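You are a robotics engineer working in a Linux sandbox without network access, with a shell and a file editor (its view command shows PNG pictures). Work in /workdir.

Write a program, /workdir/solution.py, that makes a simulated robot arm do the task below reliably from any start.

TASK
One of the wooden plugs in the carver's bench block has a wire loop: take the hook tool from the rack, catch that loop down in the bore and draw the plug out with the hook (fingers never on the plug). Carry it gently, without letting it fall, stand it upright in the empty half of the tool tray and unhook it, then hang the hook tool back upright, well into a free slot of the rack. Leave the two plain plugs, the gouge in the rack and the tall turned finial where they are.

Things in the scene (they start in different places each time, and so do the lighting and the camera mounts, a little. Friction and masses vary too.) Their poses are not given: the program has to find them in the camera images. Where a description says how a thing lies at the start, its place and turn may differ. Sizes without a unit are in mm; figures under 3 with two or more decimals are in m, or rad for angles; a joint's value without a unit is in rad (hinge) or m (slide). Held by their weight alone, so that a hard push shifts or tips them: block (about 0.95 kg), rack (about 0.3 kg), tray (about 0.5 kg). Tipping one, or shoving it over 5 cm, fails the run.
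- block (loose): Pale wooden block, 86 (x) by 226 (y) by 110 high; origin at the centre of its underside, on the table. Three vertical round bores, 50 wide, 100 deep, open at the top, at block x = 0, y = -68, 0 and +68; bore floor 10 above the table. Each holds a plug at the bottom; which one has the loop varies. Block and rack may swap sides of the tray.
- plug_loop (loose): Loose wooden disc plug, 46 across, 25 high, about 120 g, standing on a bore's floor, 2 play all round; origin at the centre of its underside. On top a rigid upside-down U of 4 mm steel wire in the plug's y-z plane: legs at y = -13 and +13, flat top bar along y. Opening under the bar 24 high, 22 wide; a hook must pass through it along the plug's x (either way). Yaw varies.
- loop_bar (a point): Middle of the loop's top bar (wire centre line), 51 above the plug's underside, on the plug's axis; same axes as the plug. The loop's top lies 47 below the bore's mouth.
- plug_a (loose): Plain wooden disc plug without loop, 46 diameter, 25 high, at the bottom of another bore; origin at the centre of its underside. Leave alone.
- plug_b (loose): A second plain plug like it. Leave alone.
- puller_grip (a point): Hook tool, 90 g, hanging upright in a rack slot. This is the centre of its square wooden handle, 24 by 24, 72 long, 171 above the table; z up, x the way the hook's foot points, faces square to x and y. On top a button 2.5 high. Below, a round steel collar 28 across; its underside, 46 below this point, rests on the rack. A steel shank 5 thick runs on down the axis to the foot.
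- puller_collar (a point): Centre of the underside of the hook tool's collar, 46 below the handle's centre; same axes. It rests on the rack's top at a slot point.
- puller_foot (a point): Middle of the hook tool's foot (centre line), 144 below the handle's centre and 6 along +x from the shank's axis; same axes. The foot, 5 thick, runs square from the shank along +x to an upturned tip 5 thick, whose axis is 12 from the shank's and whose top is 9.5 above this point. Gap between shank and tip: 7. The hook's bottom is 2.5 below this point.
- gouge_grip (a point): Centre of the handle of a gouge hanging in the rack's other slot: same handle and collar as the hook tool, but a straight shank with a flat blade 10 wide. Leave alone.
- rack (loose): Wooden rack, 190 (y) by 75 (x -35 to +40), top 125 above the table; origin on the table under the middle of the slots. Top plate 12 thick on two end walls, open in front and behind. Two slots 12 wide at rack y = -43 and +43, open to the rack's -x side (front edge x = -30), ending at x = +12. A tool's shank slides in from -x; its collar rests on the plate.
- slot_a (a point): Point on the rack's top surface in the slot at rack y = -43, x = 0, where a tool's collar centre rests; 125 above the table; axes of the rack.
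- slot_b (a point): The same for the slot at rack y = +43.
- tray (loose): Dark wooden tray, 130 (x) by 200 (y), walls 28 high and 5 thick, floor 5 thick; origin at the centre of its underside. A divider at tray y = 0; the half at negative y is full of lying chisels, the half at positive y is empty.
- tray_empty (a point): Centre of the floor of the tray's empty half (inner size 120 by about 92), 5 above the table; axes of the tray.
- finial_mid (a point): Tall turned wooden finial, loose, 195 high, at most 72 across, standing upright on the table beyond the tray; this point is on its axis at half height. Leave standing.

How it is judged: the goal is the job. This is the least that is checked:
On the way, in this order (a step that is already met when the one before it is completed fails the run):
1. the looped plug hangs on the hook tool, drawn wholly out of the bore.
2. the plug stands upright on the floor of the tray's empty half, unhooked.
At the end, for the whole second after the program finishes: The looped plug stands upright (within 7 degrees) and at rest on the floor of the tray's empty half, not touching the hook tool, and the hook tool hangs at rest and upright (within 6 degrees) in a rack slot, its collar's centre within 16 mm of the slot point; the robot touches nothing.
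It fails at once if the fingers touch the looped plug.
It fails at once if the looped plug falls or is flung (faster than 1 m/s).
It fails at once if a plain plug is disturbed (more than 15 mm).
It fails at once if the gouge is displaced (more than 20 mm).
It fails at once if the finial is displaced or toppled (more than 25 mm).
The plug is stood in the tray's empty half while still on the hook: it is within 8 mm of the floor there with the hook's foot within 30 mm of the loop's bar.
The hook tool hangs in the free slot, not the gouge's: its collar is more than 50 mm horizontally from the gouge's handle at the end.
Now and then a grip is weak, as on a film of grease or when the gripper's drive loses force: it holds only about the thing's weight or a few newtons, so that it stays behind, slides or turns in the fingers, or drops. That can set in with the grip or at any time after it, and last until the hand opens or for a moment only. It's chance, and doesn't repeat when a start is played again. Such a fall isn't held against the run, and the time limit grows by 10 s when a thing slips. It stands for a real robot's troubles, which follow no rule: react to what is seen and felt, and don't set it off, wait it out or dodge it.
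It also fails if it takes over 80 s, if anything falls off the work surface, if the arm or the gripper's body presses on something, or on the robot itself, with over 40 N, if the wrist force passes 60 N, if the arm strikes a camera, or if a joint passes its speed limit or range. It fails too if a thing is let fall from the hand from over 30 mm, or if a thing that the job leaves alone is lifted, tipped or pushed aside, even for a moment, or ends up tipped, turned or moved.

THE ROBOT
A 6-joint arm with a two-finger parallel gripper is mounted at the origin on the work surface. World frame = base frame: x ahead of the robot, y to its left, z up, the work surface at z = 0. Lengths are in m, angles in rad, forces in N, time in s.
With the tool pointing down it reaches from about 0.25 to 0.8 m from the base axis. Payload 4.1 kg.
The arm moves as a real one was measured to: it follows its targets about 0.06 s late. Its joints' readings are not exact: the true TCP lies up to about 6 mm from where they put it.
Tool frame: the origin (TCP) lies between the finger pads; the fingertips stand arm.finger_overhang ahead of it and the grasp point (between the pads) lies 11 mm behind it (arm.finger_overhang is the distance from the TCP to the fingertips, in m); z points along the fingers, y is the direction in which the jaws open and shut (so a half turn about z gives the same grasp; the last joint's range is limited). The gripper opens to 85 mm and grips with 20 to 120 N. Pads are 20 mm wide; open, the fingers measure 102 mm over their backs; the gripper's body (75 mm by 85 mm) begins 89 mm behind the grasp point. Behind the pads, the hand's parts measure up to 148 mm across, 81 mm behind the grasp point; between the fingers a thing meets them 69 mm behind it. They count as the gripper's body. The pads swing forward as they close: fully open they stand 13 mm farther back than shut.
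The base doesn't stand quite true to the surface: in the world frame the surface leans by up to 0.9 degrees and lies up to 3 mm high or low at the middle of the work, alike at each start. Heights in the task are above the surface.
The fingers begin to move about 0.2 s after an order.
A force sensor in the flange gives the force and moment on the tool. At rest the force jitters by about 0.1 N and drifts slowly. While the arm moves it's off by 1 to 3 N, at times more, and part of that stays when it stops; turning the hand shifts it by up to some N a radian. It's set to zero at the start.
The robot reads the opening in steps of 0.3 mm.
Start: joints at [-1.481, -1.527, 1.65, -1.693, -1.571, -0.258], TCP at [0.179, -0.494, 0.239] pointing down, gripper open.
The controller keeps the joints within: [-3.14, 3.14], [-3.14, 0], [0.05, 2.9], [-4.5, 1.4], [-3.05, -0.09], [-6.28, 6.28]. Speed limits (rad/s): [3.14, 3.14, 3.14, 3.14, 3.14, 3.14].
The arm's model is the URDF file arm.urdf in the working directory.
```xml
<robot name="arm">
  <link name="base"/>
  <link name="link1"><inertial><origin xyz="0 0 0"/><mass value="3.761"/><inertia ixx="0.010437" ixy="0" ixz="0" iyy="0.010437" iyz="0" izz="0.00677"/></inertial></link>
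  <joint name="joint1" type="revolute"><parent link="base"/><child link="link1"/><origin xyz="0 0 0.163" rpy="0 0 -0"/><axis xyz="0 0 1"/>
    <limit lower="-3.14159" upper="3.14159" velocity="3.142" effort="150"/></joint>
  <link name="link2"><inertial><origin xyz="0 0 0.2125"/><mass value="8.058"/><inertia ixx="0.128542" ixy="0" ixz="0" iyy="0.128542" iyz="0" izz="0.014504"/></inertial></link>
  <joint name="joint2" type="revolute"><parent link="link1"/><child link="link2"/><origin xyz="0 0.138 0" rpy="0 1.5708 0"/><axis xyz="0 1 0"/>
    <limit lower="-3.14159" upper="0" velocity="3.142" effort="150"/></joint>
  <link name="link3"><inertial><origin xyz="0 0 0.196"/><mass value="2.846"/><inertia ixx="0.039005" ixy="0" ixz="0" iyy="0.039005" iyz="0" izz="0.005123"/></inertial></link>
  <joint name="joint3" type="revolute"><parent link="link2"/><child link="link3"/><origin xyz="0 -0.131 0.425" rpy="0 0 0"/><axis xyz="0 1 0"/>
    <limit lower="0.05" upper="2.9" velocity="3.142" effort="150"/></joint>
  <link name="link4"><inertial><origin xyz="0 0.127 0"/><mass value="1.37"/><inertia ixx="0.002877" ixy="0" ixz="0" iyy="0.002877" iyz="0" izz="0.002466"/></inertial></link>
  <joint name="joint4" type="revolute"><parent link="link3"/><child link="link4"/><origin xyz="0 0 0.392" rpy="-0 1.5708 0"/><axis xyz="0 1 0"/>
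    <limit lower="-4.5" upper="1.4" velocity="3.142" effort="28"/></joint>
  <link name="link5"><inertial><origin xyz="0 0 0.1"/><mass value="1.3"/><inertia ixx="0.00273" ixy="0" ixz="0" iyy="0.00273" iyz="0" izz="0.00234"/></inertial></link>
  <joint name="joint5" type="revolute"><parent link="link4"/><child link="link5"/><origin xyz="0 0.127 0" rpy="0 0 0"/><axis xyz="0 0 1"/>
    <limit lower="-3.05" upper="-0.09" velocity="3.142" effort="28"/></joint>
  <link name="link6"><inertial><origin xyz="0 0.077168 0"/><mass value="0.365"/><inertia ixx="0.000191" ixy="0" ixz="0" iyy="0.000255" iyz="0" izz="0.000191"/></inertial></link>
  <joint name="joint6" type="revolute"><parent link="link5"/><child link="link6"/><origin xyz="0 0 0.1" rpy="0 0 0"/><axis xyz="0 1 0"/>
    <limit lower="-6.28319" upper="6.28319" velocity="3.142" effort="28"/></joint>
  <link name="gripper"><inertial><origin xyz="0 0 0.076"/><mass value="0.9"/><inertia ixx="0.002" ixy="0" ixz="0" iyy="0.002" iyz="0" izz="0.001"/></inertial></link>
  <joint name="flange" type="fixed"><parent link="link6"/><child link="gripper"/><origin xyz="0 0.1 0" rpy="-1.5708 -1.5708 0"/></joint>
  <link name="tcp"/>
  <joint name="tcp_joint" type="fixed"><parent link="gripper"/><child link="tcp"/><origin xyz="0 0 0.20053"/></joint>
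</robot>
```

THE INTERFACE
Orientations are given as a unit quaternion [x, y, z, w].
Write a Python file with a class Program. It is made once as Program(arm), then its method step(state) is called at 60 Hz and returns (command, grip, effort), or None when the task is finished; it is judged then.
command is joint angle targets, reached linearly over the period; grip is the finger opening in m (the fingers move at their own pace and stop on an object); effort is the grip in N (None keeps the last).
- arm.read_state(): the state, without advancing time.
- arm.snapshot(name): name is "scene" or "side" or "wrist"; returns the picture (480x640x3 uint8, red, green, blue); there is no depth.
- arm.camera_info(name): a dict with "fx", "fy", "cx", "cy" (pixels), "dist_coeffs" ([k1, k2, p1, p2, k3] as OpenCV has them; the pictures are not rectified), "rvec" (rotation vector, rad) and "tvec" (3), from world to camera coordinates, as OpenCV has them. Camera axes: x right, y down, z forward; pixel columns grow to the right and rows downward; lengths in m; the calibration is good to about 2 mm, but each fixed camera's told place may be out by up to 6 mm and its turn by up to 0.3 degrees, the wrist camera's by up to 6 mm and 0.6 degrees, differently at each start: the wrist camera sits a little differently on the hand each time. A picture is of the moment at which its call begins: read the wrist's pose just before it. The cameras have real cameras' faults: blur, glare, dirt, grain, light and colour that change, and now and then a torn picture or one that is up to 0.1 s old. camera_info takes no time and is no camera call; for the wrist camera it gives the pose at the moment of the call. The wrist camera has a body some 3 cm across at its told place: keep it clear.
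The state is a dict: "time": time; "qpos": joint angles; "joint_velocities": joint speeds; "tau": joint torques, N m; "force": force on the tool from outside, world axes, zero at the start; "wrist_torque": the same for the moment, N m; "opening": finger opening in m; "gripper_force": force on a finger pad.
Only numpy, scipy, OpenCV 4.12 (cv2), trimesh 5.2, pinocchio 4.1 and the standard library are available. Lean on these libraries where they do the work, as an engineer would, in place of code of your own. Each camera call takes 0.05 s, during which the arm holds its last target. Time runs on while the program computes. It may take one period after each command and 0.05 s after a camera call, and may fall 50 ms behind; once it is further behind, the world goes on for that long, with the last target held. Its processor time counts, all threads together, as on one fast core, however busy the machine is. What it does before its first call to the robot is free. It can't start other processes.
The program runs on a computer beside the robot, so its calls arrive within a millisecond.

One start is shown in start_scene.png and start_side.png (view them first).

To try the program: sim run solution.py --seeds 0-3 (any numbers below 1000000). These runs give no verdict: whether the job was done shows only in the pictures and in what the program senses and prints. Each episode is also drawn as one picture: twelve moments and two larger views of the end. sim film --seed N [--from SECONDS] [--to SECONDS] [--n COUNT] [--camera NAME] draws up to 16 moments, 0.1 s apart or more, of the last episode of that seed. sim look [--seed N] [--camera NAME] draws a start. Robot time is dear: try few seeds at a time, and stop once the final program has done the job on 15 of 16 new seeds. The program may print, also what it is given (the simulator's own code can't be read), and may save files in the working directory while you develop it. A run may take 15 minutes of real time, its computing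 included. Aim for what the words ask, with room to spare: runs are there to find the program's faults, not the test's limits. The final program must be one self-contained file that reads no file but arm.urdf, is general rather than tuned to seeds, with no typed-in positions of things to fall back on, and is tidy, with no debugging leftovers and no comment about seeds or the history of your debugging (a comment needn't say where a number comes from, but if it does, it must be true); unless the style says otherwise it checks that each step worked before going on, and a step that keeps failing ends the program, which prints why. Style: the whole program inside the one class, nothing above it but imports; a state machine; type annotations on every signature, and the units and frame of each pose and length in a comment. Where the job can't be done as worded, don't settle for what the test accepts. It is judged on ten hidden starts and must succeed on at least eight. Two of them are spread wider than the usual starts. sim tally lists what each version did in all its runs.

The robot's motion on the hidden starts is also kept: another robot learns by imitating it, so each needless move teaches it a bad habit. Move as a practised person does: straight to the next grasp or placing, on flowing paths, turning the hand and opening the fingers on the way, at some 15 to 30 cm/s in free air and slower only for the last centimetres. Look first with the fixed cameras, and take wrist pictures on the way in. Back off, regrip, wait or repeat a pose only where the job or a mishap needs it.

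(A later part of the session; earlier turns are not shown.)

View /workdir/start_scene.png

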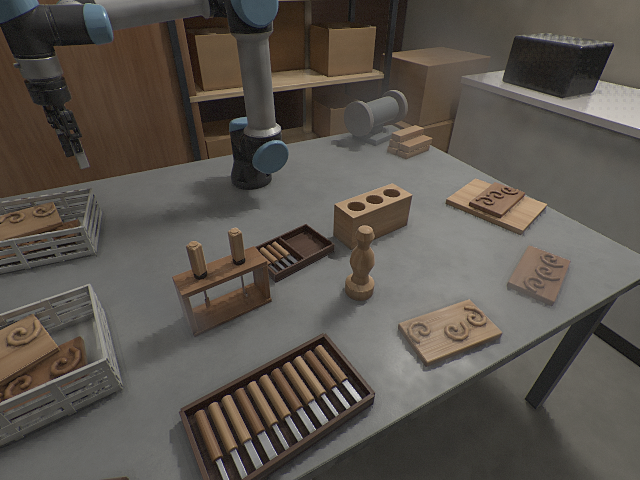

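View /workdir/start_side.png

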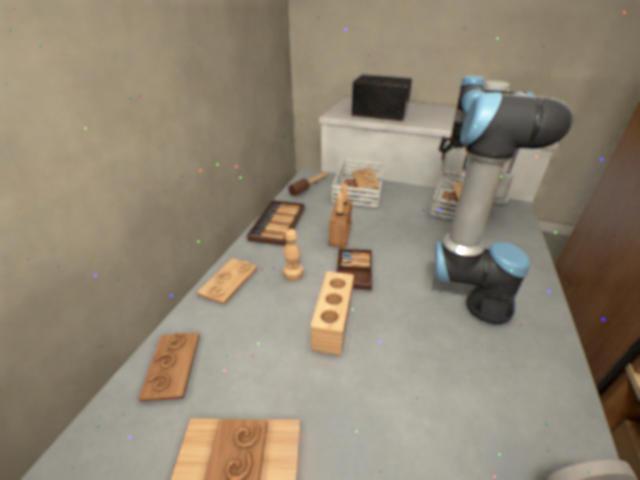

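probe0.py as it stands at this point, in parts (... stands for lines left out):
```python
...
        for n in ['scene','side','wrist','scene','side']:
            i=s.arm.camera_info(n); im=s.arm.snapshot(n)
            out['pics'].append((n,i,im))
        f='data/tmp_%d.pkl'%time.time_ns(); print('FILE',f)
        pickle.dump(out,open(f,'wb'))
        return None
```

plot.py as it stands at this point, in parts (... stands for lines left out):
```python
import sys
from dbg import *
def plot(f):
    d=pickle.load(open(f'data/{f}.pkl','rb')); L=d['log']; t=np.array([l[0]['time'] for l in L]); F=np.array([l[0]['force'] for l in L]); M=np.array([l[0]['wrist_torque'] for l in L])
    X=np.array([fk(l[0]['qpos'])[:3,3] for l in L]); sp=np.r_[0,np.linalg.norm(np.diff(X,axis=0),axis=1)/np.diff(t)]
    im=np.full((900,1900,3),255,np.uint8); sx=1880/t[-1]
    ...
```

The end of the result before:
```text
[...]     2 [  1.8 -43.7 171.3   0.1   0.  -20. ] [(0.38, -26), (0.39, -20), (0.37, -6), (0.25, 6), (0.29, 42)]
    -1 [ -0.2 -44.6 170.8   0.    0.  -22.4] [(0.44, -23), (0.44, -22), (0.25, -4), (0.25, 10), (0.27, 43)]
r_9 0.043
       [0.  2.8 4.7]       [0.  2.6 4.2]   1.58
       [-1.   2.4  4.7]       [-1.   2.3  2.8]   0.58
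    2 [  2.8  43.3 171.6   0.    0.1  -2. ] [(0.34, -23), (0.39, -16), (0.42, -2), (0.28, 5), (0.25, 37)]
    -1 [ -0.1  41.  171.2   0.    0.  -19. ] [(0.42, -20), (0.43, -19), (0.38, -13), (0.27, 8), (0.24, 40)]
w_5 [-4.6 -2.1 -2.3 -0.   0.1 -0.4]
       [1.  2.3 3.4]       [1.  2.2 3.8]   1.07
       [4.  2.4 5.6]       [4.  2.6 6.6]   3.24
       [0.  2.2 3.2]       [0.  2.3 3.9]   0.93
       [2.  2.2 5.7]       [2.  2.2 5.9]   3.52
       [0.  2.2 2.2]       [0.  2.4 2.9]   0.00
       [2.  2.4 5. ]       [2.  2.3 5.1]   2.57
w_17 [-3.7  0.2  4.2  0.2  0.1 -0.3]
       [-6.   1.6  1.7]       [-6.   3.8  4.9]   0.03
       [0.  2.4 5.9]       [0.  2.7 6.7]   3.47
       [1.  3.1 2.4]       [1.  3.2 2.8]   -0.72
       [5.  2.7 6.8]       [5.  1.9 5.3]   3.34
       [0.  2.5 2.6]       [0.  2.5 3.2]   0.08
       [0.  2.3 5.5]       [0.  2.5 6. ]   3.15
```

```bash
cd /workdir; python3 - <<'E'
from ed import Ed
e=Ed()
e.cut("    def fit_hanging","    def blade_evidence",'''    def fit_hanging(self, view: View, slot: float) -> tuple:
        pose = self.rack @ self.frame((0, slot, self.HANDLE_HEIGHT))
        yaws = np.radians(np.arange(0, 180, 3))
        across, along = np.meshgrid(np.arange(-36, 37) * 0.0005, np.linspace(-0.007, 0.007, 10))
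        places = ((across + 1j * along) * np.exp(1j * yaws)[:, None, None]).reshape(-1, 73)
        points = np.dstack([places.real, places.imag, np.full(places.shape, 0.034)])
        for _ in range(2):
            patch = np.log(self.sample(view.image, self.project(view, self.apply(pose, points))) + 0.1)
            slope = np.diff(patch.reshape(len(yaws), 10, 73, 3).mean(1), axis=1)
            edge = (slope ** 2).sum(2) + 9 * ((slope - slope.mean(2, keepdims=True)) ** 2).sum(2)
            faces = np.sqrt(edge[:, :24]) + np.sqrt(edge[:, 48:])
            score = (faces.max(1) ** 2).reshape(2, -1).sum(0)
            k = score.argmax()
            centre = (faces[k].argmax() - 11.5 + 1j * (faces[k + 30].argmax() - 11.5)) * 0.0005 * np.exp(1j * yaws[k])
            pose = pose @ self.frame((centre.real, centre.imag, 0))
        yaw = self.wrap(np.angle(((score - score.min()) ** 3 * np.exp(4j * yaws[:30])).sum()) / 4, np.pi / 2)
        self.note('yaw', np.degrees(yaw), np.degrees(self.wrap(yaws[k], np.pi / 2)), score.max() / score.min())
        pose = self.rack @ self.frame((0, slot, self.HANDLE_HEIGHT), (0, 0, yaw))
        return self.fit([view], self.handle_shape, pose, (0.003, 0.003, 0.0003, 0.001, 0.001, 0.01), 800)

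''')
e.save()
E
cat > a.py <<'E'
from view import *
D={f:load(f) for f in ['r_5','r_6','r_7','r_9']}
for f,(P,d,V) in D.items():
    print(f,d['end']['slot']); P.rack=V[2][3]['rack']
    P.note=lambda *a: print('      ',np.round(a[1:],1),end='')
    for k in (2,-1):
      for y in P.SLOTS:
        h,q=P.fit_hanging(V[k][0],y); print('   ',k,vec(np.linalg.inv(P.rack)@h),round(q,2),'*' if y==d['end']['slot'] else '')
E
python3 a.py
```

```text
r_5 -0.043
       [4.1 3.  6.5]    2 [  0.3 -43.  170.8   0.    0.    4. ] 0.56 *
       [-23.7 -21.    1.8]    2 [ -0.9  41.9 171.   -0.    0.  -23.6] 0.3 
       [2.4 3.  4.6]    -1 [  1.3 -43.5 170.9   0.    0.    2.7] 0.52 *
       [-4.2 -3.   2.8]    -1 [  0.8  43.3 171.   -0.    0.   -4.2] 0.41 
r_6 0.043
       [18.  18.   4.8]    2 [ -1.2 -43.  170.9  -0.    0.   18. ] 0.52 
       [-0.7  0.   7. ]    2 [ -5.3  42.8 171.    0.   -0.   -0.4] 0.44 *
       [16.1 18.   6. ]    -1 [ -1.3 -43.1 170.9   0.    0.   16.5] 0.63 
       [11.4 12.   2.7]    -1 [  0.7  42.6 170.9   0.    0.   11.6] 0.52 *
r_7 -0.043
       [-14.8 -18.    2. ]    2 [  1.9 -43.4 171.    0.    0.  -15.2] 0.43 *
       [-26.2 -24.    4.2]    2 [ -1.6  42.  171.    0.    0.  -26.8] 0.52 
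       [-18.5 -18.    2.7]    -1 [ -0.4 -44.6 171.    0.    0.  -18.9] 0.44 *
       [-33.4 -33.    2.7]    -1 [ -0.8  41.7 170.9   0.    0.  -33.6] 0.59 
r_9 0.043
       [4.7 3.  3.2]    2 [  3.2 -41.1 171.   -0.    0.    4.6] 0.41 
       [-1.9  0.   4. ]    2 [  2.9  43.5 171.1   0.    0.   -1.9] 0.4 *
       [25.1 27.   2.8]    -1 [  1.6 -42.7 171.   -0.    0.   25.2] 0.44 
       [-19.5 -18.    3.4]    -1 [ -0.1  41.  171.    0.    0.  -19.5] 0.43 *
```

```bash
cd /workdir; cat > a.py <<'E'
from view import *
T=[]
for k in (2,-1):
  for f in ['r_5','r_6','r_7','r_9']:
    P,d,V=load(f); v=V[k][0]; c=P.project(v,P.apply(V[2][3]['hanging'],(0,0,.01))).astype(int)-75
    L=np.log(v.image[c[1]:c[1]+150,c[0]:c[0]+150]+.03); y=L[...,1]-.5*L[...,0]-.5*L[...,2]
    T.append(cv2.cvtColor(cv2.resize(np.clip(90+(y-np.median(y))*1000,0,255).astype(np.uint8),None,fx=3,fy=3),cv2.COLOR_GRAY2BGR))
grid(T,4)
E
python3 a.py
```

View /workdir/pics/z.png

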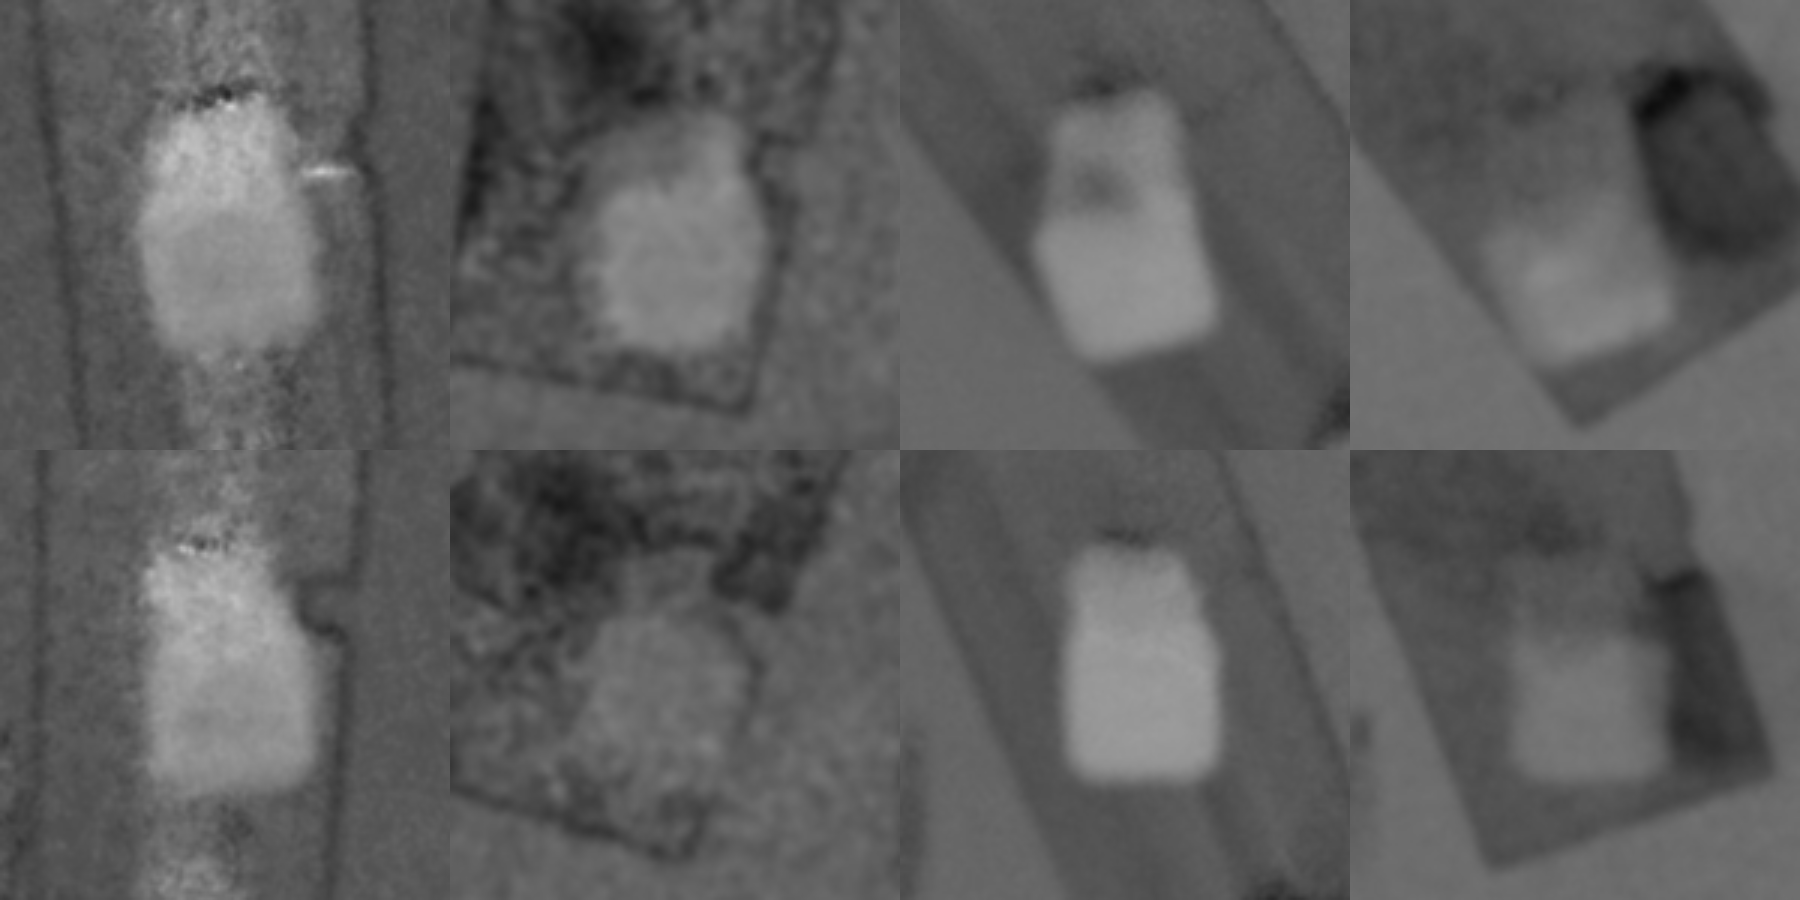

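```bash
cd /workdir; python3 - <<'E'
from ed import Ed
e=Ed()
e.cut("            slope = np.diff(patch.reshape","            score = (faces",'''            slope = np.diff((patch @ (-0.7, 1.15, -0.3)).reshape(len(yaws), 10, 73).mean(1), axis=1)
            faces = np.maximum(slope[:, :24], 0) ** 2 + np.maximum(-slope[:, 48:], 0) ** 2
''')
e.rep("(faces.max(1) ** 2).reshape","faces.max(1).reshape")
e.save()
E
cat > a.py <<'E'
from view import *
D={f:load(f) for f in ['r_5','r_6','r_7','r_9']}
for f,(P,d,V) in D.items():
    print(f,d['end']['slot']); P.rack=V[2][3]['rack']
    P.note=lambda *a: print('      ',np.round(a[1:],1),end='')
    for k in (2,-1):
      for y in P.SLOTS:
        h,q=P.fit_hanging(V[k][0],y); print('   ',k,vec(np.linalg.inv(P.rack)@h),round(q,2),'*' if y==d['end']['slot'] else '')
E
python3 a.py
```

```text
r_5 -0.043
       [3.8 3.  5.9]    2 [  0.3 -43.  170.8   0.    0.    3.8] 0.57 *
       [35.5 42.   4.4]    2 [ -2.3  43.1 171.    0.    0.   35.4] 0.35 
       [3.9 3.  5.5]    -1 [  1.3 -43.5 171.    0.    0.    3.8] 0.54 *
       [-29.1 -33.    2.9]    -1 [ -1.   41.9 171.    0.   -0.  -29.1] 0.35 
r_6 0.043
       [19.5 18.   4.2]    2 [ -1.2 -43.  170.9  -0.    0.   19.1] 0.53 
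       [6.3 6.  2.4]    2 [ -4.9  42.4 171.    0.   -0.    6.2] 0.45 *
       [15.4 18.   6.2]    -1 [ -1.3 -43.1 170.9   0.    0.   16. ] 0.62 
       [12.4 15.   3. ]    -1 [  0.8  42.5 171.    0.    0.   12.5] 0.51 *
r_7 -0.043
       [-14.5 -12.    1.8]    2 [  1.9 -43.4 171.    0.    0.  -15. ] 0.43 *
       [-31.1 -33.    6.3]    2 [ -1.5  41.7 171.    0.    0.  -31.3] 0.48 
       [-22. -21.   3.]    -1 [ -0.3 -44.7 171.    0.   -0.  -22.1] 0.45 *
       [11.7 12.   2.1]    -1 [  0.6  43.1 171.1  -0.    0.   11.6] 0.33 
r_9 0.043
       [19.9 27.   2.2]    2 [  2.5 -42.5 170.9  -0.   -0.   20.3] 0.43 
       [-17.4 -18.    4.9]    2 [  0.9  43.  171.    0.   -0.  -17.3] 0.38 *
       [24.8 24.   3.9]    -1 [  1.6 -42.7 171.   -0.    0.   24.9] 0.45 
       [-18.7 -18.    4.2]    -1 [ -0.1  41.  171.    0.    0.  -18.8] 0.43 *
```

```bash
cd /workdir; cp solution.py v1.py; python3 - <<'E'
from ed import Ed
e=Ed()
e.rep("OPEN, SHUT, EFFORT = 0.085, 0.0, 70.0","PASS_LEVEL = -0.0175\n    REST_LEVEL = -0.0235\n    OPEN, SHUT, EFFORT = 0.085, 0.0, 28.0")
e.rep("    class Failure(Exception):\n        pass\n","    class Failure(Exception):\n        pass\n\n    class Dropped(Exception):\n        pass\n")
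e.cut("        self.tries = {}","    def note",'''        self.mount_quality = 0.0
        self.holding = False
        self.foot_turn = 0.0
        self.blades = np.zeros(2)
        self.bars = np.zeros((3, len(self.BAR_YAWS), 17))
        self.deeper = 0.0
        self.placed = False
        self.tries = {}
        self.states = {state.__name__: state for state in (
            self.survey, self.choose_tool, self.reach, self.grasp, self.unrack, self.find_loop, self.catch, self.draw,
            self.reseat, self.place, self.unhook, self.hang, self.recover)}
        self.machine = self.run()

    def step(self, state: dict) -> Optional[tuple]:
        self.sensed = state
        try:
            next(self.machine)
        except StopIteration:
            return None
        advance = self.PERIOD
        joints = self.solve(self.hand_pose(self.target(self.clock + advance)), self.joints, 2)
        excess = abs(joints - self.joints).max() / (2.0 * self.PERIOD)
        if excess > 1:
            advance /= excess
            joints = self.joints + (joints - self.joints) / excess
        self.clock += advance
        self.strokes = [s for s in self.strokes if s.start + s.cruise + s.ramp > self.clock - 0.5]
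        self.joints = joints
        return joints, self.grip, self.EFFORT

    def run(self) -> Action:
        self.joints = np.array(self.sensed["qpos"])
        self.goal = np.zeros(6)
        self.goal = self.point_of(self.forward(self.joints))
        name = "survey"
        while name != "done":
            self.tries[name] = self.tries.get(name, 0) + 1
            self.note(name)
            try:
                if self.tries[name] > 4:
                    raise self.Failure("this step keeps failing")
                name = yield from self.states[name]()
            except self.Dropped:
                name = "recover"
            except self.Failure as reason:
                print(f"Stopped in state '{name}': {reason}")
                return

''')
e.cut("    def survey","        self.scene =",'''    def survey(self) -> Action:
        self.calibrate(self.look())
''')
e.rep("""        self.scene = self.look_fixed("scene", 3)
        views = [self.scene, self.look_fixed("side", 1)]""","""        views = [self.look_fixed("scene", 2), self.look_fixed("side", 1)]""")
e.rep("if min(block_quality, rack_quality, tray_quality) < 0.35:\n            yield\n","if min(block_quality, rack_quality, tray_quality) < 0.4 or self.mount_quality < 0.3:\n            yield from self.pause(0.2)\n")
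e.cut("    def choose_tool","    # Goals",'''    def choose_tool(self) -> Action:
        self.begin(self.route_to_viewpoint(self.tries["choose_tool"] - 1))
        yield from self.until_left(-0.05)
        view = self.look()
        self.calibrate(view)
        view, self.rack = yield from self.sight(view, self.rack_shape, self.rack, 0.007, 0.025)
        self.blades += [self.blade_evidence(view, slot) for slot in self.SLOTS]
        self.note('blades', self.blades * 1000)
        if np.ptp(self.blades) < (0.001 if self.tries["choose_tool"] < 4 else 0.0004):
            return "choose_tool"
        self.slot = self.SLOTS[self.blades.argmin()]
        self.hanging = self.rack @ self.frame((0, self.slot, self.HANDLE_HEIGHT))
        return "reach"

    def reach(self) -> Action:
        self.grip = self.OPEN
        self.begin(self.route(self.grasp_point() + (0, 0, 0.072, 0), [(0.055, 0.0)]))
        yield from self.until_near(0.002)
        level = self.rack[2, 3]
        view, self.rack = yield from self.sight(self.look(), self.rack_shape, self.rack, 0.002, 0.007)
        line_of_sight = self.apply(self.rack, (0, self.slot, 0.125)) - view.pose[:3, 3]
        agreed = level + np.clip(self.rack[2, 3] - level, -0.0025, 0.0025) / 2
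        self.rack[:3, 3] += line_of_sight * (agreed - self.rack[2, 3]) / line_of_sight[2]
        self.hanging, quality = self.fit_hanging(view, self.slot)
        self.note('hanging', np.linalg.inv(self.rack) @ self.hanging, quality)
        return "grasp" if quality > 0.25 else "reach"

    def grasp(self) -> Action:
        point = self.grasp_point()
        self.move([point[0], point[1], self.goal[2], point[3]], 0.1, 0.25)
        self.shift((0, 0, point[2] - self.goal[2]), 0.14, 0.35)
        self.grip = 0.048
        if (yield from self.until_left(0.25, 8.0)):
            self.shift((0, 0, point[2] + 0.072 - self.goal[2]), 0.1, 0.25)
            yield from self.until_left(0)
            return "reach"
        if not (yield from self.close()):
            self.grip = self.OPEN
            yield from self.pause(0.35)
            self.shift((0, 0, 0.072), 0.15, 0.3)
            yield from self.until_left(0.1)
            return "reach"
        return "unrack"

    def unrack(self) -> Action:
        self.racked = self.goal.copy()
        self.shift((0, 0, 0.015), 0.07, 0.2)
        yield from self.until_left(0.03)
        slid = self.measure_grip(self.look())
        if slid > 0.006:
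            self.shift((0, 0, min(slid - 0.015, 0)), 0.05, 0.15)
            yield from self.until_left(0.15)
            yield from self.release(0.048)
            return "grasp"
        self.shift(-0.06 * self.rack[:3, 0] + (0, 0, 0.028), 0.15, 0.3)
        yield from self.until_left(0.25)
        return "find_loop"

    def find_loop(self) -> Action:
        axes = self.hand_pose(self.goal)[:3, :3]
        centre = self.apply(self.block, (0, 0, 0.135))
        trailing = axes[:2, 0] @ (centre[:2] - self.goal[:2]) < 0
        offsets = [(-0.02, 0, 0)] * int(trailing) + [(-0.082, 0, 0), (-0.06, 0.03, 0), (-0.1, -0.03, 0)]
        for offset in offsets:
            self.begin(self.route(self.hold(centre + axes @ offset, self.heading(), self.FOOT_DROP), self.bodies(False)))
            yield from self.until_near(0.003)
            view, self.block = yield from self.sight(self.look(), self.block_shape, self.block, 0.007, 0.025)
            self.check_tool(view, find_foot=True)
            self.bars += [self.bar_scores(view, bore) for bore in self.BORES]
            strengths = self.bars.max((1, 2))
            self.note('bars', strengths)
            if strengths.max() > max(0.16, 1.7 * np.median(strengths)):
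                self.bore = int(strengths.argmax())
                return "catch"
        raise self.Failure("no loop is seen in any bore")

    def catch(self) -> Action:
        self.loop = self.loop_pose()
        self.move(self.hook_at(self.entry(), 0.063), 0.2, 0.35)
        yield from self.until_left(-0.08)
        view, self.block = yield from self.sight(self.look(), self.block_shape, self.block, 0.003, 0.008)
        self.check_tool(view)
        self.bars[self.bore] += self.bar_scores(view, self.BORES[self.bore])
        self.loop = self.loop_pose() @ self.frame((0, 0, -self.deeper))
        self.note('loop', np.linalg.inv(self.block) @ self.loop, self.bars[self.bore].max())
        entry = self.entry()
        self.move(self.hook_at(entry, 0.063), 0.05, 0.15)
        yield from self.until_left(0.17)
        self.move(self.hook_at(entry, -0.006), 0.1, 0.3)
        bumped = yield from self.until_left(0.3, 6.0)
        if not bumped:
            self.move(self.hook_at(entry, self.PASS_LEVEL - self.PROBE), 0.035, 0.2)
            bumped = yield from self.until_left(0.05, 6.0)
        if bumped:
            level = self.foot_level()
            self.note('bump', level * 1000)
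            if level > -0.008:
                self.move(self.hook_at(entry, 0.063), 0.1, 0.25)
                yield from self.until_left(0.1)
                return "catch"
            self.loop = self.loop @ self.frame((0, 0, level - self.REST_LEVEL))
            self.move(self.hook_at(self.entry(), self.PASS_LEVEL), 0.04, 0.12)
            yield from self.until_left(0.05)
        self.move(self.hook_at(self.loop @ self.frame((-0.0052, 0, 0)), self.PASS_LEVEL), 0.04, 0.2)
        yield from self.until_left(0.06, 6.0)
        return "draw"

    def draw(self) -> Action:
        self.shift(0.032 * self.block[:3, 2], 0.05, 0.2)
        jammed = yield from self.until_left(0.05, 7.0)
        if not jammed:
            if self.check_tool(self.look()) > 0.005:
                return "reseat"
            centre = self.apply(np.linalg.inv(self.loop) @ self.block, (0, self.BORES[self.bore], 0.11))
            self.move(self.hook_at(self.loop @ self.frame((centre[0] - 0.006, centre[1], 0)), 0.116), 0.13, 0.35)
            jammed = yield from self.until_left(0.12, 7.0)
        if jammed:
            self.move(self.hook_at(self.loop @ self.frame((-0.0052, 0, 0)), self.PASS_LEVEL), 0.04, 0.2)
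            yield from self.until_left(0.05, 6.0)
            return "draw"
        view = self.look()
        self.check_tool(view)
        if self.plug_on_hook(view) > 0.4:
            return "place"
        self.deeper += 0.003
        self.bars[self.bore] = 0.2 * self.bars[self.bore] / self.bars[self.bore].max()
        return "catch"

    def reseat(self) -> Action:
        seat = self.loop @ self.frame((-0.0052, 0, 0))
        self.move(self.hook_at(seat, self.REST_LEVEL + 0.001), 0.03, 0.15)
        yield from self.until_left(0, 5.0)
        self.hanging = self.forward(self.sensed["qpos"]) @ self.tool
        self.holding, self.grip = False, 0.04
        yield from self.pause(0.12)
        self.shift((0, 0, -self.GRIP_DEPTH - self.tool[2, 3]), 0.2, 0.12)
        yield from self.pause(0.03)
        if not (yield from self.close()):
            raise self.Dropped
        self.check_tool(self.look(), search=True)
        self.move(self.hook_at(seat, self.PASS_LEVEL), 0.03, 0.15)
        yield from self.until_left(0.05, 6.0)
        return "draw"

    def place(self) -> Action:
        level = np.interp(np.linalg.norm(self.tray[:2, 3] - self.rack[:2, 3]),
                          (0, np.linalg.norm(self.block[:2, 3] - self.rack[:2, 3])), (self.rack[2, 3], self.block[2, 3]))
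        self.tray[2, 3] = level
        self.begin(self.route(self.hook_at(self.spot(), 0.036), self.bodies(True), 0.21, 0.6))
        yield from self.until_near(0.004)
        view, self.tray = yield from self.sight(self.look(), self.tray_shape, self.tray, 0.007, 0.03)
        self.note('level', level * 1000)
        self.tray[2, 3] = level + np.clip(self.tray[2, 3] - level, -0.002, 0.002)
        self.check_tool(view)
        self.plug_on_hook(view)
        self.loop = self.spot() @ self.frame((0.006, 0, 0))
        self.move(self.hook_at(self.spot(), 0.004), 0.09, 0.35)
        yield from self.until_left(0.33)
        self.move(self.hook_at(self.spot(), self.PASS_LEVEL - self.PROBE), 0.035, 0.25)
        if (yield from self.until_left(0.08, 6.0)):
            self.note('bump', self.foot_level() * 1000)
            self.shift((0, 0, 0.005), 0.04, 0.12)
            yield from self.until_left(0.05)
        return "unhook"

    def unhook(self) -> Action:
        self.shift(-0.021 * self.loop[:3, 0], 0.06, 0.2)
        yield from self.until_left(0.1)
        self.shift((0, 0, 0.035), 0.12, 0.25)
        yield from self.until_left(0.1)
        view = self.look()
        self.check_tool(view)
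        plug, quality = self.fit([view], self.plug_shape, self.loop, (0.005, 0.005, 0, 0, 0, 0), 600)
        self.note('plug', np.linalg.inv(self.loop) @ plug, quality)
        hooked = self.plug_on_hook(view)
        if hooked > max(quality, 0.4):
            return "place"
        if quality < 0.3:
            raise self.Failure("the plug is not seen standing in the tray")
        self.placed = True
        return "hang"

    def hang(self) -> Action:
        self.begin(self.route(self.at_slot(-0.062, 0.043), self.bodies(False)))
        yield from self.until_near(0.002)
        view = self.look()
        self.check_tool(view)
        rack, quality = self.fit([view], self.rack_shape, self.rack, (0.002, 0.002, 0, 0, 0, 0.01), 400)
        self.note('rack', np.linalg.inv(self.rack) @ rack, quality)
        if self.tries["hang"] > 1 and quality > 0.4:
            self.rack = rack
        self.move(self.at_slot(-0.062, 0.043), 0.08, 0.15)
        yield from self.until_left(0.15)
        self.move(self.at_slot(0, 0.008), 0.1, 0.3)
        if (yield from self.until_left(0.22, 6.0)):
            self.move(self.at_slot(-0.062, 0.043), 0.1, 0.25)
            yield from self.until_left(0)
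            return "hang"
        self.move(self.at_slot(0, 0.0005), 0.03, 0.15)
        yield from self.until_left(0.12, 6.0)
        yield from self.release(0.06)
        self.shift((0, 0, 0.072), 0.2, 0.3)
        yield from self.until_left(-0.03)
        self.hanging, quality = self.fit_hanging(self.look(), self.slot)
        self.note('hanging', np.linalg.inv(self.rack) @ self.hanging, quality)
        if quality < 0.22:
            raise self.Failure("the hook tool is not seen hanging in its slot")
        return "done" if self.placed else "reach"

    def recover(self) -> Action:
        self.holding = False
        self.halt()
        yield from self.pause(0.8)
        self.look()
        self.look_fixed("scene", 1)
        self.look_fixed("side", 1)
        raise self.Failure("the hook tool was dropped")

''')
e.cut("    def facing","    def route_to_viewpoint",'''    def heading(self) -> float:
        return self.yaw(self.hand_pose(self.goal) @ self.tool) + self.foot_turn

    def foot_level(self) -> float:
        return self.apply(np.linalg.inv(self.loop) @ self.forward(self.sensed["qpos"]) @ self.tool, (0, 0, -self.FOOT_DROP))[2]

    def entry(self) -> np.ndarray:
        centre = self.apply(np.linalg.inv(self.loop) @ self.block, (0, self.BORES[self.bore], 0.085))
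        return self.loop @ self.frame(((centre[0] - 0.0225 - 0.0165) / 2, centre[1], 0))

    def spot(self) -> np.ndarray:
        middle = self.apply(self.tray, (0, 0.049, 0.005 + self.BAR_HEIGHT))
        return self.frame(middle, (0, 0, self.heading())) @ self.frame((-0.003, 0, 0))

    def hold(self, position: np.ndarray, heading: float, drop: float) -> np.ndarray:
        askew = self.tool[2, 2] > -np.cos(0.04)
        hand = self.frame(turn=(0, 0, heading - self.foot_turn)) @ np.linalg.inv(self.tool if askew else self.SQUARE)
        hand[:3, 3] = position - hand[:3, :3] @ self.apply(self.tool, (0, 0, -drop))
        return self.point_of(hand)

    def hook_at(self, place: np.ndarray, height: float) -> np.ndarray:
        return self.hold(self.apply(place, (0, 0, height)), self.yaw(place), self.FOOT_DROP)

    def at_slot(self, x: float, height: float) -> np.ndarray:
        turn = np.clip(self.wrap(self.heading() - self.foot_turn - self.yaw(self.rack)), -0.35, 0.35)
        return self.hold(self.apply(self.rack, (x, self.slot, 0.125 + height)), self.yaw(self.rack) + turn + self.foot_turn, 0.07 - 0.024)

''')
e.cut("    def route_to_viewpoint","            heading = self.yaw(self.rack) + bearing",'''    def route_to_viewpoint(self, attempt: int) -> list:
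        blades = self.apply(self.rack, (0, 0, 0.045))
        sight = np.array([-0.13, 0.0, 1.0]) / np.hypot(0.13, 1)
        wanted = np.radians((0, -22, 22, 0)[attempt])
        options = product(np.radians([51, 47, 43]), np.radians([0, -11, 11, -22, 22, -33, 33]), np.radians([0, 30, 60, 90]))
        for slant, bearing, twist in sorted(options, key=lambda o: -3 * o[0] + 1.5 * abs(o[1] - wanted) + 0.35 * o[2]):
''')
e.rep("blades - 0.36 * ray","blades - 0.37 * ray")
e.cut("            tilt = self.turn_between((0, 0, -1), axes[:, 2])","            if np.hypot(*(position","""            point = self.point_of(self.frame(position, pin.log3(axes)))
""")
e.rep("            for bow in (0.0, 0.05, 0.1):","            for bow in (0.0, 0.06):")
e.cut("    def target","    def stroke",'''    def point_of(self, pose: np.ndarray) -> np.ndarray:
        tilt = self.turn_between((0, 0, -1), pose[:3, 2])
        yaw = self.yaw(self.frame(turn=-tilt) @ pose)
        return np.r_[pose[:3, 3], self.goal[3] + self.wrap(yaw - self.goal[3]), tilt[:2]]

    def target(self, time: float) -> np.ndarray:
        return self.goal - sum((s.change * (1 - self.progress(s, time)) for s in self.strokes), np.zeros(6))

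    def halt(self) -> None:
        self.strokes = []
        self.goal = self.point_of(self.forward(self.sensed["qpos"]))

''')
e.rep("np.r_[point, 0, 0] - self.goal, speed","np.r_[point, np.zeros(6 - len(point))] - self.goal, speed")
e.rep("/ 1.6, 0.02)","/ 1.4, 0.02)")
e.rep("speed: float = 0.28","speed: float = 0.27"); e.rep("0.8 * speed","0.7 * speed")
e.cut("    def pause","    # Geometry",'''    def tick(self) -> Action:
        yield
        if self.holding and self.sensed["opening"] < 0.016:
            raise self.Dropped

    def pause(self, seconds: float) -> Action:
        for _ in range(round(seconds / self.PERIOD)):
            yield from self.tick()

    def until_left(self, seconds: float, limit: float = np.inf) -> Action:
        end = max((s.start + s.cruise + s.ramp for s in self.strokes), default=self.clock)
        usual = np.array(self.sensed["force"])
        while self.clock < end - seconds:
            yield from self.tick()
            felt = self.sensed["force"] - usual
            if np.linalg.norm(felt) > limit:
                self.note('felt', felt)
                self.halt()
                return True
            usual += 0.01 * felt
        return False

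    def until_near(self, distance: float) -> Action:
        while np.linalg.norm((self.target(self.clock) - self.goal) * (1, 1, 1, 0.15, 0.15, 0.15)) > distance:
            yield from self.tick()

    def close(self) -> Action:
        self.grip = self.SHUT
        yield from self.until_left(0)
        yield from self.pause(0.05)
        openings = []
        while len(openings) < 60 and not (len(openings) > 5 and np.ptp(openings[-5:]) < 5e-4 and openings[-1] < 0.035):
            openings.append(self.sensed["opening"])
            yield
        self.note('grip', openings[-1] * 1000, self.sensed['gripper_force'])
        self.holding = 0.02 < openings[-1] < 0.026
        offset = np.linalg.inv(self.hand_pose(self.goal)) @ self.hanging[:, 3]
        self.tool = self.frame((offset[0], 0, offset[2])) @ self.SQUARE
        return self.holding

    def release(self, opening: float) -> Action:
        self.holding, self.grip = False, opening
        for _ in range(60):
            if self.sensed["opening"] > 0.034:
                return
            yield
        raise self.Failure("the fingers do not open")

''')
e.rep("    CELL = 0.004\n","    PROBE = 0.0\n    SQUARE = np.array([[0, -1, 0, 0], [-1, 0, 0, 0], [0, 0, -1, 0], [0, 0, 0, 1.0]])\n    BAR_YAWS = np.radians(np.arange(0, 180, 4))\n    CELL = 0.004\n")
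e.cut("        half = state[\"opening\"] / 2","    def bare",'''        half = state["opening"] / 2
        tip = 0.008 - 0.013 * (half / 0.0425) ** 2
        parts = [(view.hand, x, np.multiply(side, y), z) for side in (-1, 1) for x, y, z in (
            ((-0.011, 0.011), (half, half + 0.01), (tip + 0.002, -0.08)),
            ((-0.009, 0.009), (half + 0.004, half + 0.018), (tip - 0.04, -0.08)),
            ((-0.03, 0.014), (half + 0.002, 0.074), (tip - 0.075, -0.11)),
            ((-0.03, 0.012), (0, 0.04), (-0.105, -0.11)))]
        if self.holding:
            tool, wire = view.hand @ self.tool @ self.frame(turn=(0, 0, self.foot_turn)), (-0.004, 0.004)
            parts += [(tool, (-0.015, 0.015), (-0.015, 0.015), (-0.046, 0.038)), (tool, wire, wire, (-0.146, 0)),
                      (tool, (0, 0.016), wire, (-0.146, -0.135))]
        for pose, *box in parts:
            corners = self.project(view, self.apply(pose, list(product(*box))))
            cv2.fillConvexPoly(view.clear, cv2.convexHull(corners.astype(np.int32)), 0)
        return view

    def calibrate(self, view: View) -> None:
        fingers, quality = self.fit([self.bare(view)], self.finger_shape, view.hand, [0.004] * 3 + [0.006] * 3, 6000)
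        self.note('fingers', np.linalg.inv(view.hand) @ fingers, quality)
        if quality > self.mount_quality + 0.05:
            self.mount, self.mount_quality = np.linalg.inv(fingers) @ view.hand @ self.mount, quality
            view.pose = view.hand @ np.linalg.inv(fingers) @ view.pose

    def sight(self, view: View, shape: Shape, pose: np.ndarray, spread: float, surprise: float) -> Action:
        sightings = []
        for attempt in range(3):
            if attempt:
                yield from self.until_left(-0.12)
                yield from self.tick()
                view, spread = self.look(), 0.008
            found, quality = self.fit([view], shape, pose, (spread, spread, spread / 2, 0.004, 0.004, 4 * spread), 3000)
            self.note('sight', found, quality)
            sightings.append((quality + 0.05 * attempt, view, found))
            if quality > 0.45 and (attempt or np.linalg.norm((found - pose) @ (0, 0, 0.1, 1)) < surprise):
                break
        quality, view, found = max(sightings, key=lambda sighting: sighting[0])
        if quality < 0.35:
            raise self.Failure("the wrist camera does not find the thing where the fixed cameras saw it")
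        return view, found

''')
e.s=e.s[:e.s.index("    def measure_tool")]+'''    def measure_grip(self, view: View) -> float:
        planned = self.tool
        fits = [self.fit([self.bare(view)], self.butt_shape, view.hand @ planned @ self.frame((0, 0, -slide)),
                         (0, 0.0015, 0.003, 0, 0, 0), 300) for slide in (0, 0.007, 0.014)]
        pose, quality = max(fits, key=lambda fit: fit[1])
        slid = (np.linalg.inv(view.hand) @ pose - planned)[2, 3]
        pose, _ = self.fit([self.bare(view)], self.butt_shape, view.hand @ planned @ self.frame((0, 0, -slid / 2)), (0, 0.002, 0, 0, 0, 0), 100)
        self.tool = np.linalg.inv(view.hand) @ pose
        self.note('grip', self.tool, slid * 1000, [f[1] for f in fits])
        return slid

    def check_tool(self, view: View, find_foot: bool = False, search: bool = False) -> float:
        view, before = self.bare(view), self.tool
        shape = self.held_shapes[round(self.foot_turn / (np.pi / 2)) % 4]
        pose, quality = self.fit([view], shape, view.hand @ before, (0, 0, 0.002, 0.008, 0.005, 0), 300)
        if search or quality < 0.48:
            starts = product((-0.018, -0.008, 0.002, 0.012, 0.022), (0, -0.08, 0.08, -0.2, 0.2, -0.35, 0.35))
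            guesses = [view.hand @ self.frame((before[0, 3], 0, -0.011), (0, lean, 0)) @ self.frame((0, 0, depth + 0.011)) @ self.SQUARE
                       for depth, lean in starts]
            fits = [self.fit([view], shape, guess, (0, 0.001 + 0.002 * search, 0.004, 0.04, 0.005, 0), 150) for guess in guesses]
            other, merit = max(fits, key=lambda fit: fit[1])
            self.note('wide', np.linalg.inv(view.hand) @ other, merit)
            if merit > quality + 0.12:
                pose, quality = other, merit
        if quality > 0.3:
            self.tool = np.linalg.inv(view.hand) @ pose
        if find_foot:
            feet = [self.fit([view], foot, view.hand @ self.tool, (0.0004, 0.0004, 0, 0, 0, 0), 0)[1] for foot in self.foot_shapes]
            self.note('feet', feet)
        self.note('tool', self.tool, self.apply(self.tool, (0, 0, -self.FOOT_DROP)) * 1000, quality)
        return self.tool[2, 3] - before[2, 3]

    def plug_on_hook(self, view: View) -> float:
        hook = view.hand @ self.tool @ self.frame(turn=(0, 0, self.foot_turn))
        bar = self.frame(self.apply(hook, (0.006, 0, 0.0045 - self.FOOT_DROP)))
        pose, quality = self.fit([view], self.plug_shape, bar, (0.0015, 0.0015, 0, 0, 0, 0), 200)
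        self.note('hooked', np.linalg.inv(bar) @ pose, quality)
        return quality * (np.linalg.norm(pose[:3, 3] - bar[:3, 3]) < 0.006)

    def bar_scores(self, view: View, bore: float) -> np.ndarray:
        across, along = np.meshgrid(np.arange(-17, 18) * 0.0005, np.linspace(-0.011, 0.011, 12))
        places = ((across + 1j * along) * np.exp(1j * self.BAR_YAWS)[:, None, None]).reshape(-1, 35)
        points = np.dstack([places.real, bore + places.imag, np.full(places.shape, 0.01 + self.BAR_HEIGHT)])
        pixels = self.project(view, self.apply(self.block, points))
        steel = (self.sample(view.image, pixels) @ (-0.3, 0, 1)).reshape(-1, 12, 35)
        ridge = np.minimum(steel[..., 9:-9] - steel[..., :-18], steel[..., 9:-9] - steel[..., 18:])
        clear = self.sample(view.clear, pixels).reshape(-1, 12, 35)[..., 9:-9]
        return (np.sign(ridge) * np.sqrt(abs(ridge)) * clear).sum(1) / np.maximum(clear.sum(1), 9)

    def loop_pose(self) -> np.ndarray:
        score = self.bars[self.bore]
        weight = np.maximum(score - 0.75 * score.max(), 0) + 1e-12
        yaw = np.angle(weight.sum(1) @ np.exp(2j * self.BAR_YAWS)) / 2
        sides = np.sign(np.cos(yaw - self.BAR_YAWS))
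        offset = np.clip(sides @ weight @ np.arange(-8, 9) * 0.0005 / weight.sum(), -0.002, 0.002)
        loop = self.block @ self.frame((0, self.BORES[self.bore], 0.01 + self.BAR_HEIGHT), (0, 0, yaw)) @ self.frame((offset, 0, 0))
        return loop @ self.frame(turn=(0, 0, np.pi * (np.cos(self.yaw(loop) - self.heading()) < 0)))
'''
e.cut("        foot = [self.line((0.003","        turned =",'''        feet = [self.line((0.004 * x, 0.004 * y, -0.144), (0.013 * x, 0.013 * y, -0.144), 0.0013, 0.0025)
                for x, y in ((1, 0), (0, 1), (-1, 0), (0, -1))]
        ends = np.vstack(crown + collar)
        ends = ends[(abs(ends[:, 3]) > 0.7) & (abs(ends[:, 0]) < 0.007)]
        self.butt_shape = self.Shape(ends, wood)
        self.foot_shapes = [self.Shape(foot, wood) for foot in feet]
        self.held_shapes = [self.Shape(np.vstack([ends, foot] + shank), wood) for foot in feet]
        self.plug_shape = self.Shape(self.ring((0, 0, 0.025 - self.BAR_HEIGHT), 0.023, 48), wood[:0])
''')
e.rep("0.07 - 0.024","0.046")
e.save()
E
cat > wrap.txt <<'E'


import pickle as _pk, time as _tm, os as _os
from scipy.spatial.transform import Rotation as _Rot
_Base=Program
class _Arm:
    def __init__(s,arm): s.a=arm
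    def __getattr__(s,n): return getattr(s.a,n)
    def snapshot(s,n):
        st=s.a.read_state(); i=s.a.camera_info(n); im=s.a.snapshot(n)
        s.p.dump('pics',(n,i,im,st,s.p.snapstate())); return im
def _f(a):
    if isinstance(a,np.ndarray) and a.shape==(4,4): return str(np.r_[a[:3,3]*1000,np.degrees(_Rot.from_matrix(a[:3,:3]).as_euler('xyz'))].round(1).tolist())
    if isinstance(a,(list,tuple)): return '('+' '.join(_f(x) for x in a)+')'
    if isinstance(a,np.ndarray): return str(a.round(2).tolist())
    if isinstance(a,(float,np.floating)): return '%.2f'%a
    return str(a)
class Program(_Base):
    #EXTRA
    def __init__(s,arm):
        f='data/tmp_%d.pkl'%_tm.time_ns(); print('FILE',f); s.file=open(f,'wb'); a=_Arm(arm); a.p=s; s.cur=''
        _Base.__init__(s,a)
    def dump(s,k,v): _pk.dump((k,v),s.file); s.file.flush()
    def snapstate(s):
        d={k:np.copy(getattr(s,k)) for k in ('mount','rack','block','tray','tool','hanging','loop','slot','bore','finial','holding','foot_turn') if getattr(s,k,None) is not None}; d['state']=s.cur; return d
    def note(s,*a):
        if len(a)==1: s.cur=a[0]; s.dump('end',s.snapstate())
        l='%.2f '%s.sensed['time']+' '.join(_f(x) for x in a); s.dump('notes',l)
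    def step(s,st):
        try: r=_Base.step(s,st)
        except Exception:
            import traceback; print(traceback.format_exc()); r=None
        if r is None: s.dump('end',s.snapstate()); s.dump('notes','%.2f END'%st['time']); return None
        r=s.tamper(st,r)
        s.dump('log',(st,np.copy(r[0]),r[1],s.cur))
        return r
    def tamper(s,st,r): return r
E
cat > dev.sh <<'E'
#!/bin/bash
# dev.sh seeds tag [extra-class-body-file]
cat solution.py wrap.txt > dev.py; [ -n "$3" ] && cat $3 >> dev.py
./run.sh dev.py $1 ${2:-r}
E
cat > notes.py <<'E'
import sys,pickle
def read(f):
    d={'pics':[],'log':[],'notes':[]}
    with open(f'data/{f}.pkl','rb') as h:
        while True:
            try: r=pickle.load(h)
            except Exception: break
            if isinstance(r,dict): return r
            if r[0]=='end': d['end']=r[1]
            else: d[r[0]].append(r[1])
    return d
if __name__=='__main__':
    for f in sys.argv[1:]:
        print('==',f); print('\n'.join(l for l in read(f)['notes'] if l.split()[1] not in('side','halves','finials','survey')))
E
sed -i "s/d=pickle.load(open(f'data\/{f}.pkl','rb'))/d=__import__('notes').read(f)/" view.py plot.py; sed -i 's/P.held_shape,/P.held_shapes[0],/; s/P.arm=A(); P.mount=/P.holding=bool(p[4].get("holding",0)); P.tool=p[4].get("tool"); P.arm=A(); P.mount=/' view.py; sed -i "s/'choose_tool','grasp'): draw(P,im,v,P.rack_shape,after\['rack'\]); draw(P,im,v,P.handle_shape,after\['hanging'\])/'choose_tool','reach'): draw(P,im,v,P.rack_shape,after['rack']); draw(P,im,v,P.handle_shape,after.get('hanging',np.eye(4)))/" view.py
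echo "    PROBE=0.012" > x_probe.txt; ./dev.sh 7-8 p x_probe.txt; python3 notes.py p_7 p_8
```

```text
seed 7: ran (34.94 s, 0.39 s of it while the program computed)
  peaks (forces smoothed over 0.04 s; joint_speed as a share of its limit): {'wrist_N': 13.69, 'joint_speed': 0.63}
  printed:
seed 8: ran (25.2 s, 0.37 s of it while the program computed)
  peaks (forces smoothed over 0.04 s; joint_speed as a share of its limit): {'wrist_N': 15.5, 'joint_speed': 0.64}
  printed:
seed 7 drawn, picture: /workdir/pics/film_24_7.png
seed 8 drawn, picture: /workdir/pics/film_24_8.png
2 run
== p_7
0.00 fingers [0.1, -0.9, -2.1, 0.0, -0.3, -0.2] 0.62
0.00 tray [571.9, -35.0, 0.9, 0.0, 0.0, -9.0] finial [721.0, 8.6, 0.3, 0.0, 0.0, 0.0]
0.00 choose_tool
2.12 fingers [-0.2, 0.2, 1.3, 0.3, 0.0, 0.1] 0.66
2.12 sight [411.3, -261.8, -2.5, 0.2, -0.6, -15.0] 0.54
2.12 blades [-0.45, 0.61]
2.12 reach
3.14 sight [410.3, -260.0, -3.8, 0.4, -0.7, -14.8] 0.63
3.14 yaw -14.43 -15.00 3.05
3.14 hanging [2.3, -43.5, 171.0, 0.0, 0.0, -15.0] 0.40
3.14 grasp
4.29 grip 23.67 28.74
4.29 unrack
4.69 grip [-0.7, -0.0, -15.3, 180.0, 0.0, -90.0] 5.42 (0.69 0.69 0.69)
5.24 find_loop
8.79 sight [616.0, 364.9, -6.0, -0.0, -0.0, 13.4] 0.73
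8.79 feet (0.41 0.55 0.32 0.09)
8.79 tool [-0.7, -0.0, -15.6, -179.7, -0.1, -90.0] [-1.46, 0.14, 128.43] 0.65
8.79 bars [0.06, 0.42, -0.05]
8.79 catch
10.11 sight [616.1, 364.1, -5.6, -0.1, 0.0, 13.2] 0.74
10.11 tool [-0.7, 0.0, -15.4, -179.6, -0.1, -90.0] [-1.62, 0.16, 128.58] 0.73
10.11 loop [-0.1, -0.1, 61.0, 0.0, 0.0, 23.6] 0.81
11.56 felt [-1.19, -2.11, 16.43]
11.56 bump -25.08
12.29 draw
13.09 tool [-0.7, -0.0, -15.6, -179.3, 0.2, -90.0] [-2.49, -0.6, 128.36] 0.56
14.16 tool [-0.7, 0.0, -15.7, -179.4, 0.4, -90.0] [-2.33, -1.1, 128.31] 0.50
14.16 hooked [0.8, -3.7, 0.0, 0.0, 0.0, 0.0] 0.40
14.16 catch
14.91 sight [616.2, 364.1, -5.6, -0.1, 0.1, 13.2] 0.74
14.91 tool [-0.7, -0.0, -15.4, -179.6, -0.0, -90.0] [-1.78, 0.12, 128.6] 0.72
14.91 loop [0.7, 0.4, 58.0, 0.0, 0.0, 30.0] 0.53
16.32 felt [-1.64, -0.79, 7.88]
16.32 bump -21.74
17.07 draw
17.88 tool [-0.7, -0.0, -15.6, -179.3, 0.1, -90.0] [-2.49, -0.28, 128.42] 0.58
18.94 tool [-0.7, -0.0, -15.6, -179.3, 0.3, -90.0] [-2.45, -0.65, 128.36] 0.57
18.94 hooked [2.1, -2.8, 0.0, 0.0, 0.0, 0.0] 0.38
18.94 catch
19.69 sight [616.2, 364.0, -5.5, -0.1, 0.1, 13.2] 0.75
19.69 tool [-0.7, -0.0, -15.6, -179.3, 0.1, -90.0] [-2.35, -0.37, 128.42] 0.56
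19.69 loop [-0.0, -2.0, 55.0, 0.0, 0.0, 89.2] 0.05
21.69 felt [-0.15, -0.79, 15.01]
21.69 bump -18.77
22.41 draw
23.21 tool [-0.7, -0.0, -15.6, -179.2, -0.0, -90.0] [-2.74, 0.1, 128.43] 0.62
24.27 tool [-0.7, 0.0, -15.1, -179.7, 0.0, -90.0] [-1.5, -0.08, 128.92] 0.63
24.27 hooked [2.5, 1.2, 0.0, 0.0, 0.0, 0.0] 0.52
24.27 place
26.41 sight [573.9, -35.9, -5.5, 0.1, -0.0, -8.1] 0.73
26.41 level -4.11
26.41 tool [-0.7, 0.0, -15.2, -179.7, 0.0, -90.0] [-1.39, -0.05, 128.8] 0.62
26.41 hooked [1.6, -0.9, 0.0, 0.0, 0.0, 0.0] 0.69
27.84 felt [-0.22, 0.15, 18.19]
27.84 bump -24.18
28.04 unhook
28.96 tool [-0.7, 0.0, -15.3, -179.6, 0.2, -90.0] [-1.62, -0.42, 128.67] 0.62
28.96 plug [-0.9, -0.3, 0.0, 0.0, 0.0, -0.0] 0.67
28.96 hooked [-0.4, -3.0, 0.0, 0.0, 0.0, 0.0] 0.30
28.96 hang
31.44 tool [-0.7, -0.0, -15.4, -179.8, -0.0, -90.0] [-1.2, 0.09, 128.6] 0.52
31.44 rack [-2.0, 0.0, -0.0, -0.0, 0.0, -0.0] 0.52
33.59 yaw 19.96 21.00 3.61
33.59 hanging [0.9, -43.0, 171.0, 0.0, -0.0, 19.3] 0.42
33.59 END
== p_8
0.00 fingers [-1.3, -1.3, -1.3, -0.2, 0.0, 0.3] 0.62
0.00 tray [547.2, -53.0, -8.3, 0.0, 0.0, -11.0] finial [725.2, 65.4, -4.0, 0.0, 0.0, 0.0]
0.00 choose_tool
4.18 fingers [-0.3, 0.2, 0.9, 0.1, 0.0, 0.1] 0.60
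4.18 sight [452.3, 322.7, -8.0, -0.2, -0.5, 14.6] 0.62
4.18 blades [0.81, 0.96]
4.18 choose_tool
5.10 fingers [-0.3, 0.3, 1.0, -0.0, 0.0, 0.1] 0.59
5.10 sight [452.7, 322.1, -8.1, -0.6, -0.6, 14.0] 0.63
5.10 blades [1.12, 2.67]
5.10 reach
6.30 sight [453.0, 324.0, -6.3, -0.4, -0.5, 14.1] 0.69
6.30 yaw 20.97 15.00 3.72
6.30 hanging [0.1, -44.3, 171.0, 0.0, -0.0, 21.3] 0.43
6.30 grasp
7.43 grip 24.21 28.33
7.43 unrack
7.83 grip [-1.3, -0.0, -17.7, 180.0, 0.0, -90.0] 0.51 (0.69 0.71 0.71)
8.38 find_loop
10.70 sight [466.8, -334.3, -2.7, 0.1, -0.0, -4.9] 0.73
10.70 feet (0.59 0.54 0.01 0.05)
10.70 tool [-1.3, 0.0, -17.8, 179.9, -0.1, -90.0] [-0.99, 0.28, 126.24] 0.66
10.70 bars [0.02, 0.04, 0.44]
10.70 catch
11.43 sight [466.7, -333.8, -3.6, 0.2, -0.1, -4.9] 0.76
11.43 tool [-1.3, 0.0, -17.8, 179.9, -0.4, -90.0] [-1.17, 0.89, 126.23] 0.53
11.43 loop [0.6, 68.2, 61.0, 0.0, 0.0, 20.2] 0.79
12.92 felt [-1.51, 1.26, 15.1]
12.92 bump -25.75
13.67 draw
14.47 tool [-1.3, -0.0, -18.0, -179.7, -0.3, -90.0] [-2.07, 0.86, 126.05] 0.58
15.53 tool [-1.3, -0.0, -18.0, -179.7, -0.2, -90.0] [-2.07, 0.39, 126.01] 0.59
15.53 hooked [-0.4, -3.6, 0.0, 0.0, 0.0, 0.0] 0.41
15.53 place
17.32 sight [544.7, -48.8, -5.5, 0.0, 0.1, -10.7] 0.72
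17.32 level -5.10
17.32 tool [-1.3, -0.0, -17.8, -179.8, -0.1, -90.0] [-1.79, 0.3, 126.18] 0.57
17.32 hooked [-0.8, -0.4, 0.0, 0.0, 0.0, 0.0] 0.64
18.72 felt [-1.97, 0.18, 18.25]
18.72 bump -23.62
18.92 unhook
19.83 tool [-1.3, -0.0, -17.6, 179.9, -0.3, -90.0] [-1.2, 0.84, 126.36] 0.59
19.83 plug [-2.6, -0.7, 0.0, 0.0, 0.0, 0.0] 0.67
19.83 hooked [-3.7, -0.5, 0.0, 0.0, 0.0, 0.0] 0.29
19.83 hang
21.70 tool [-1.3, 0.0, -17.5, 179.6, -0.1, -90.0] [-0.41, 0.24, 126.49] 0.58
21.70 rack [-0.7, -0.4, 0.0, 0.0, 0.0, 0.1] 0.52
23.85 yaw 6.95 6.00 3.04
23.85 hanging [-0.2, -43.7, 170.8, 0.0, 0.0, 6.5] 0.46
23.85 END
```

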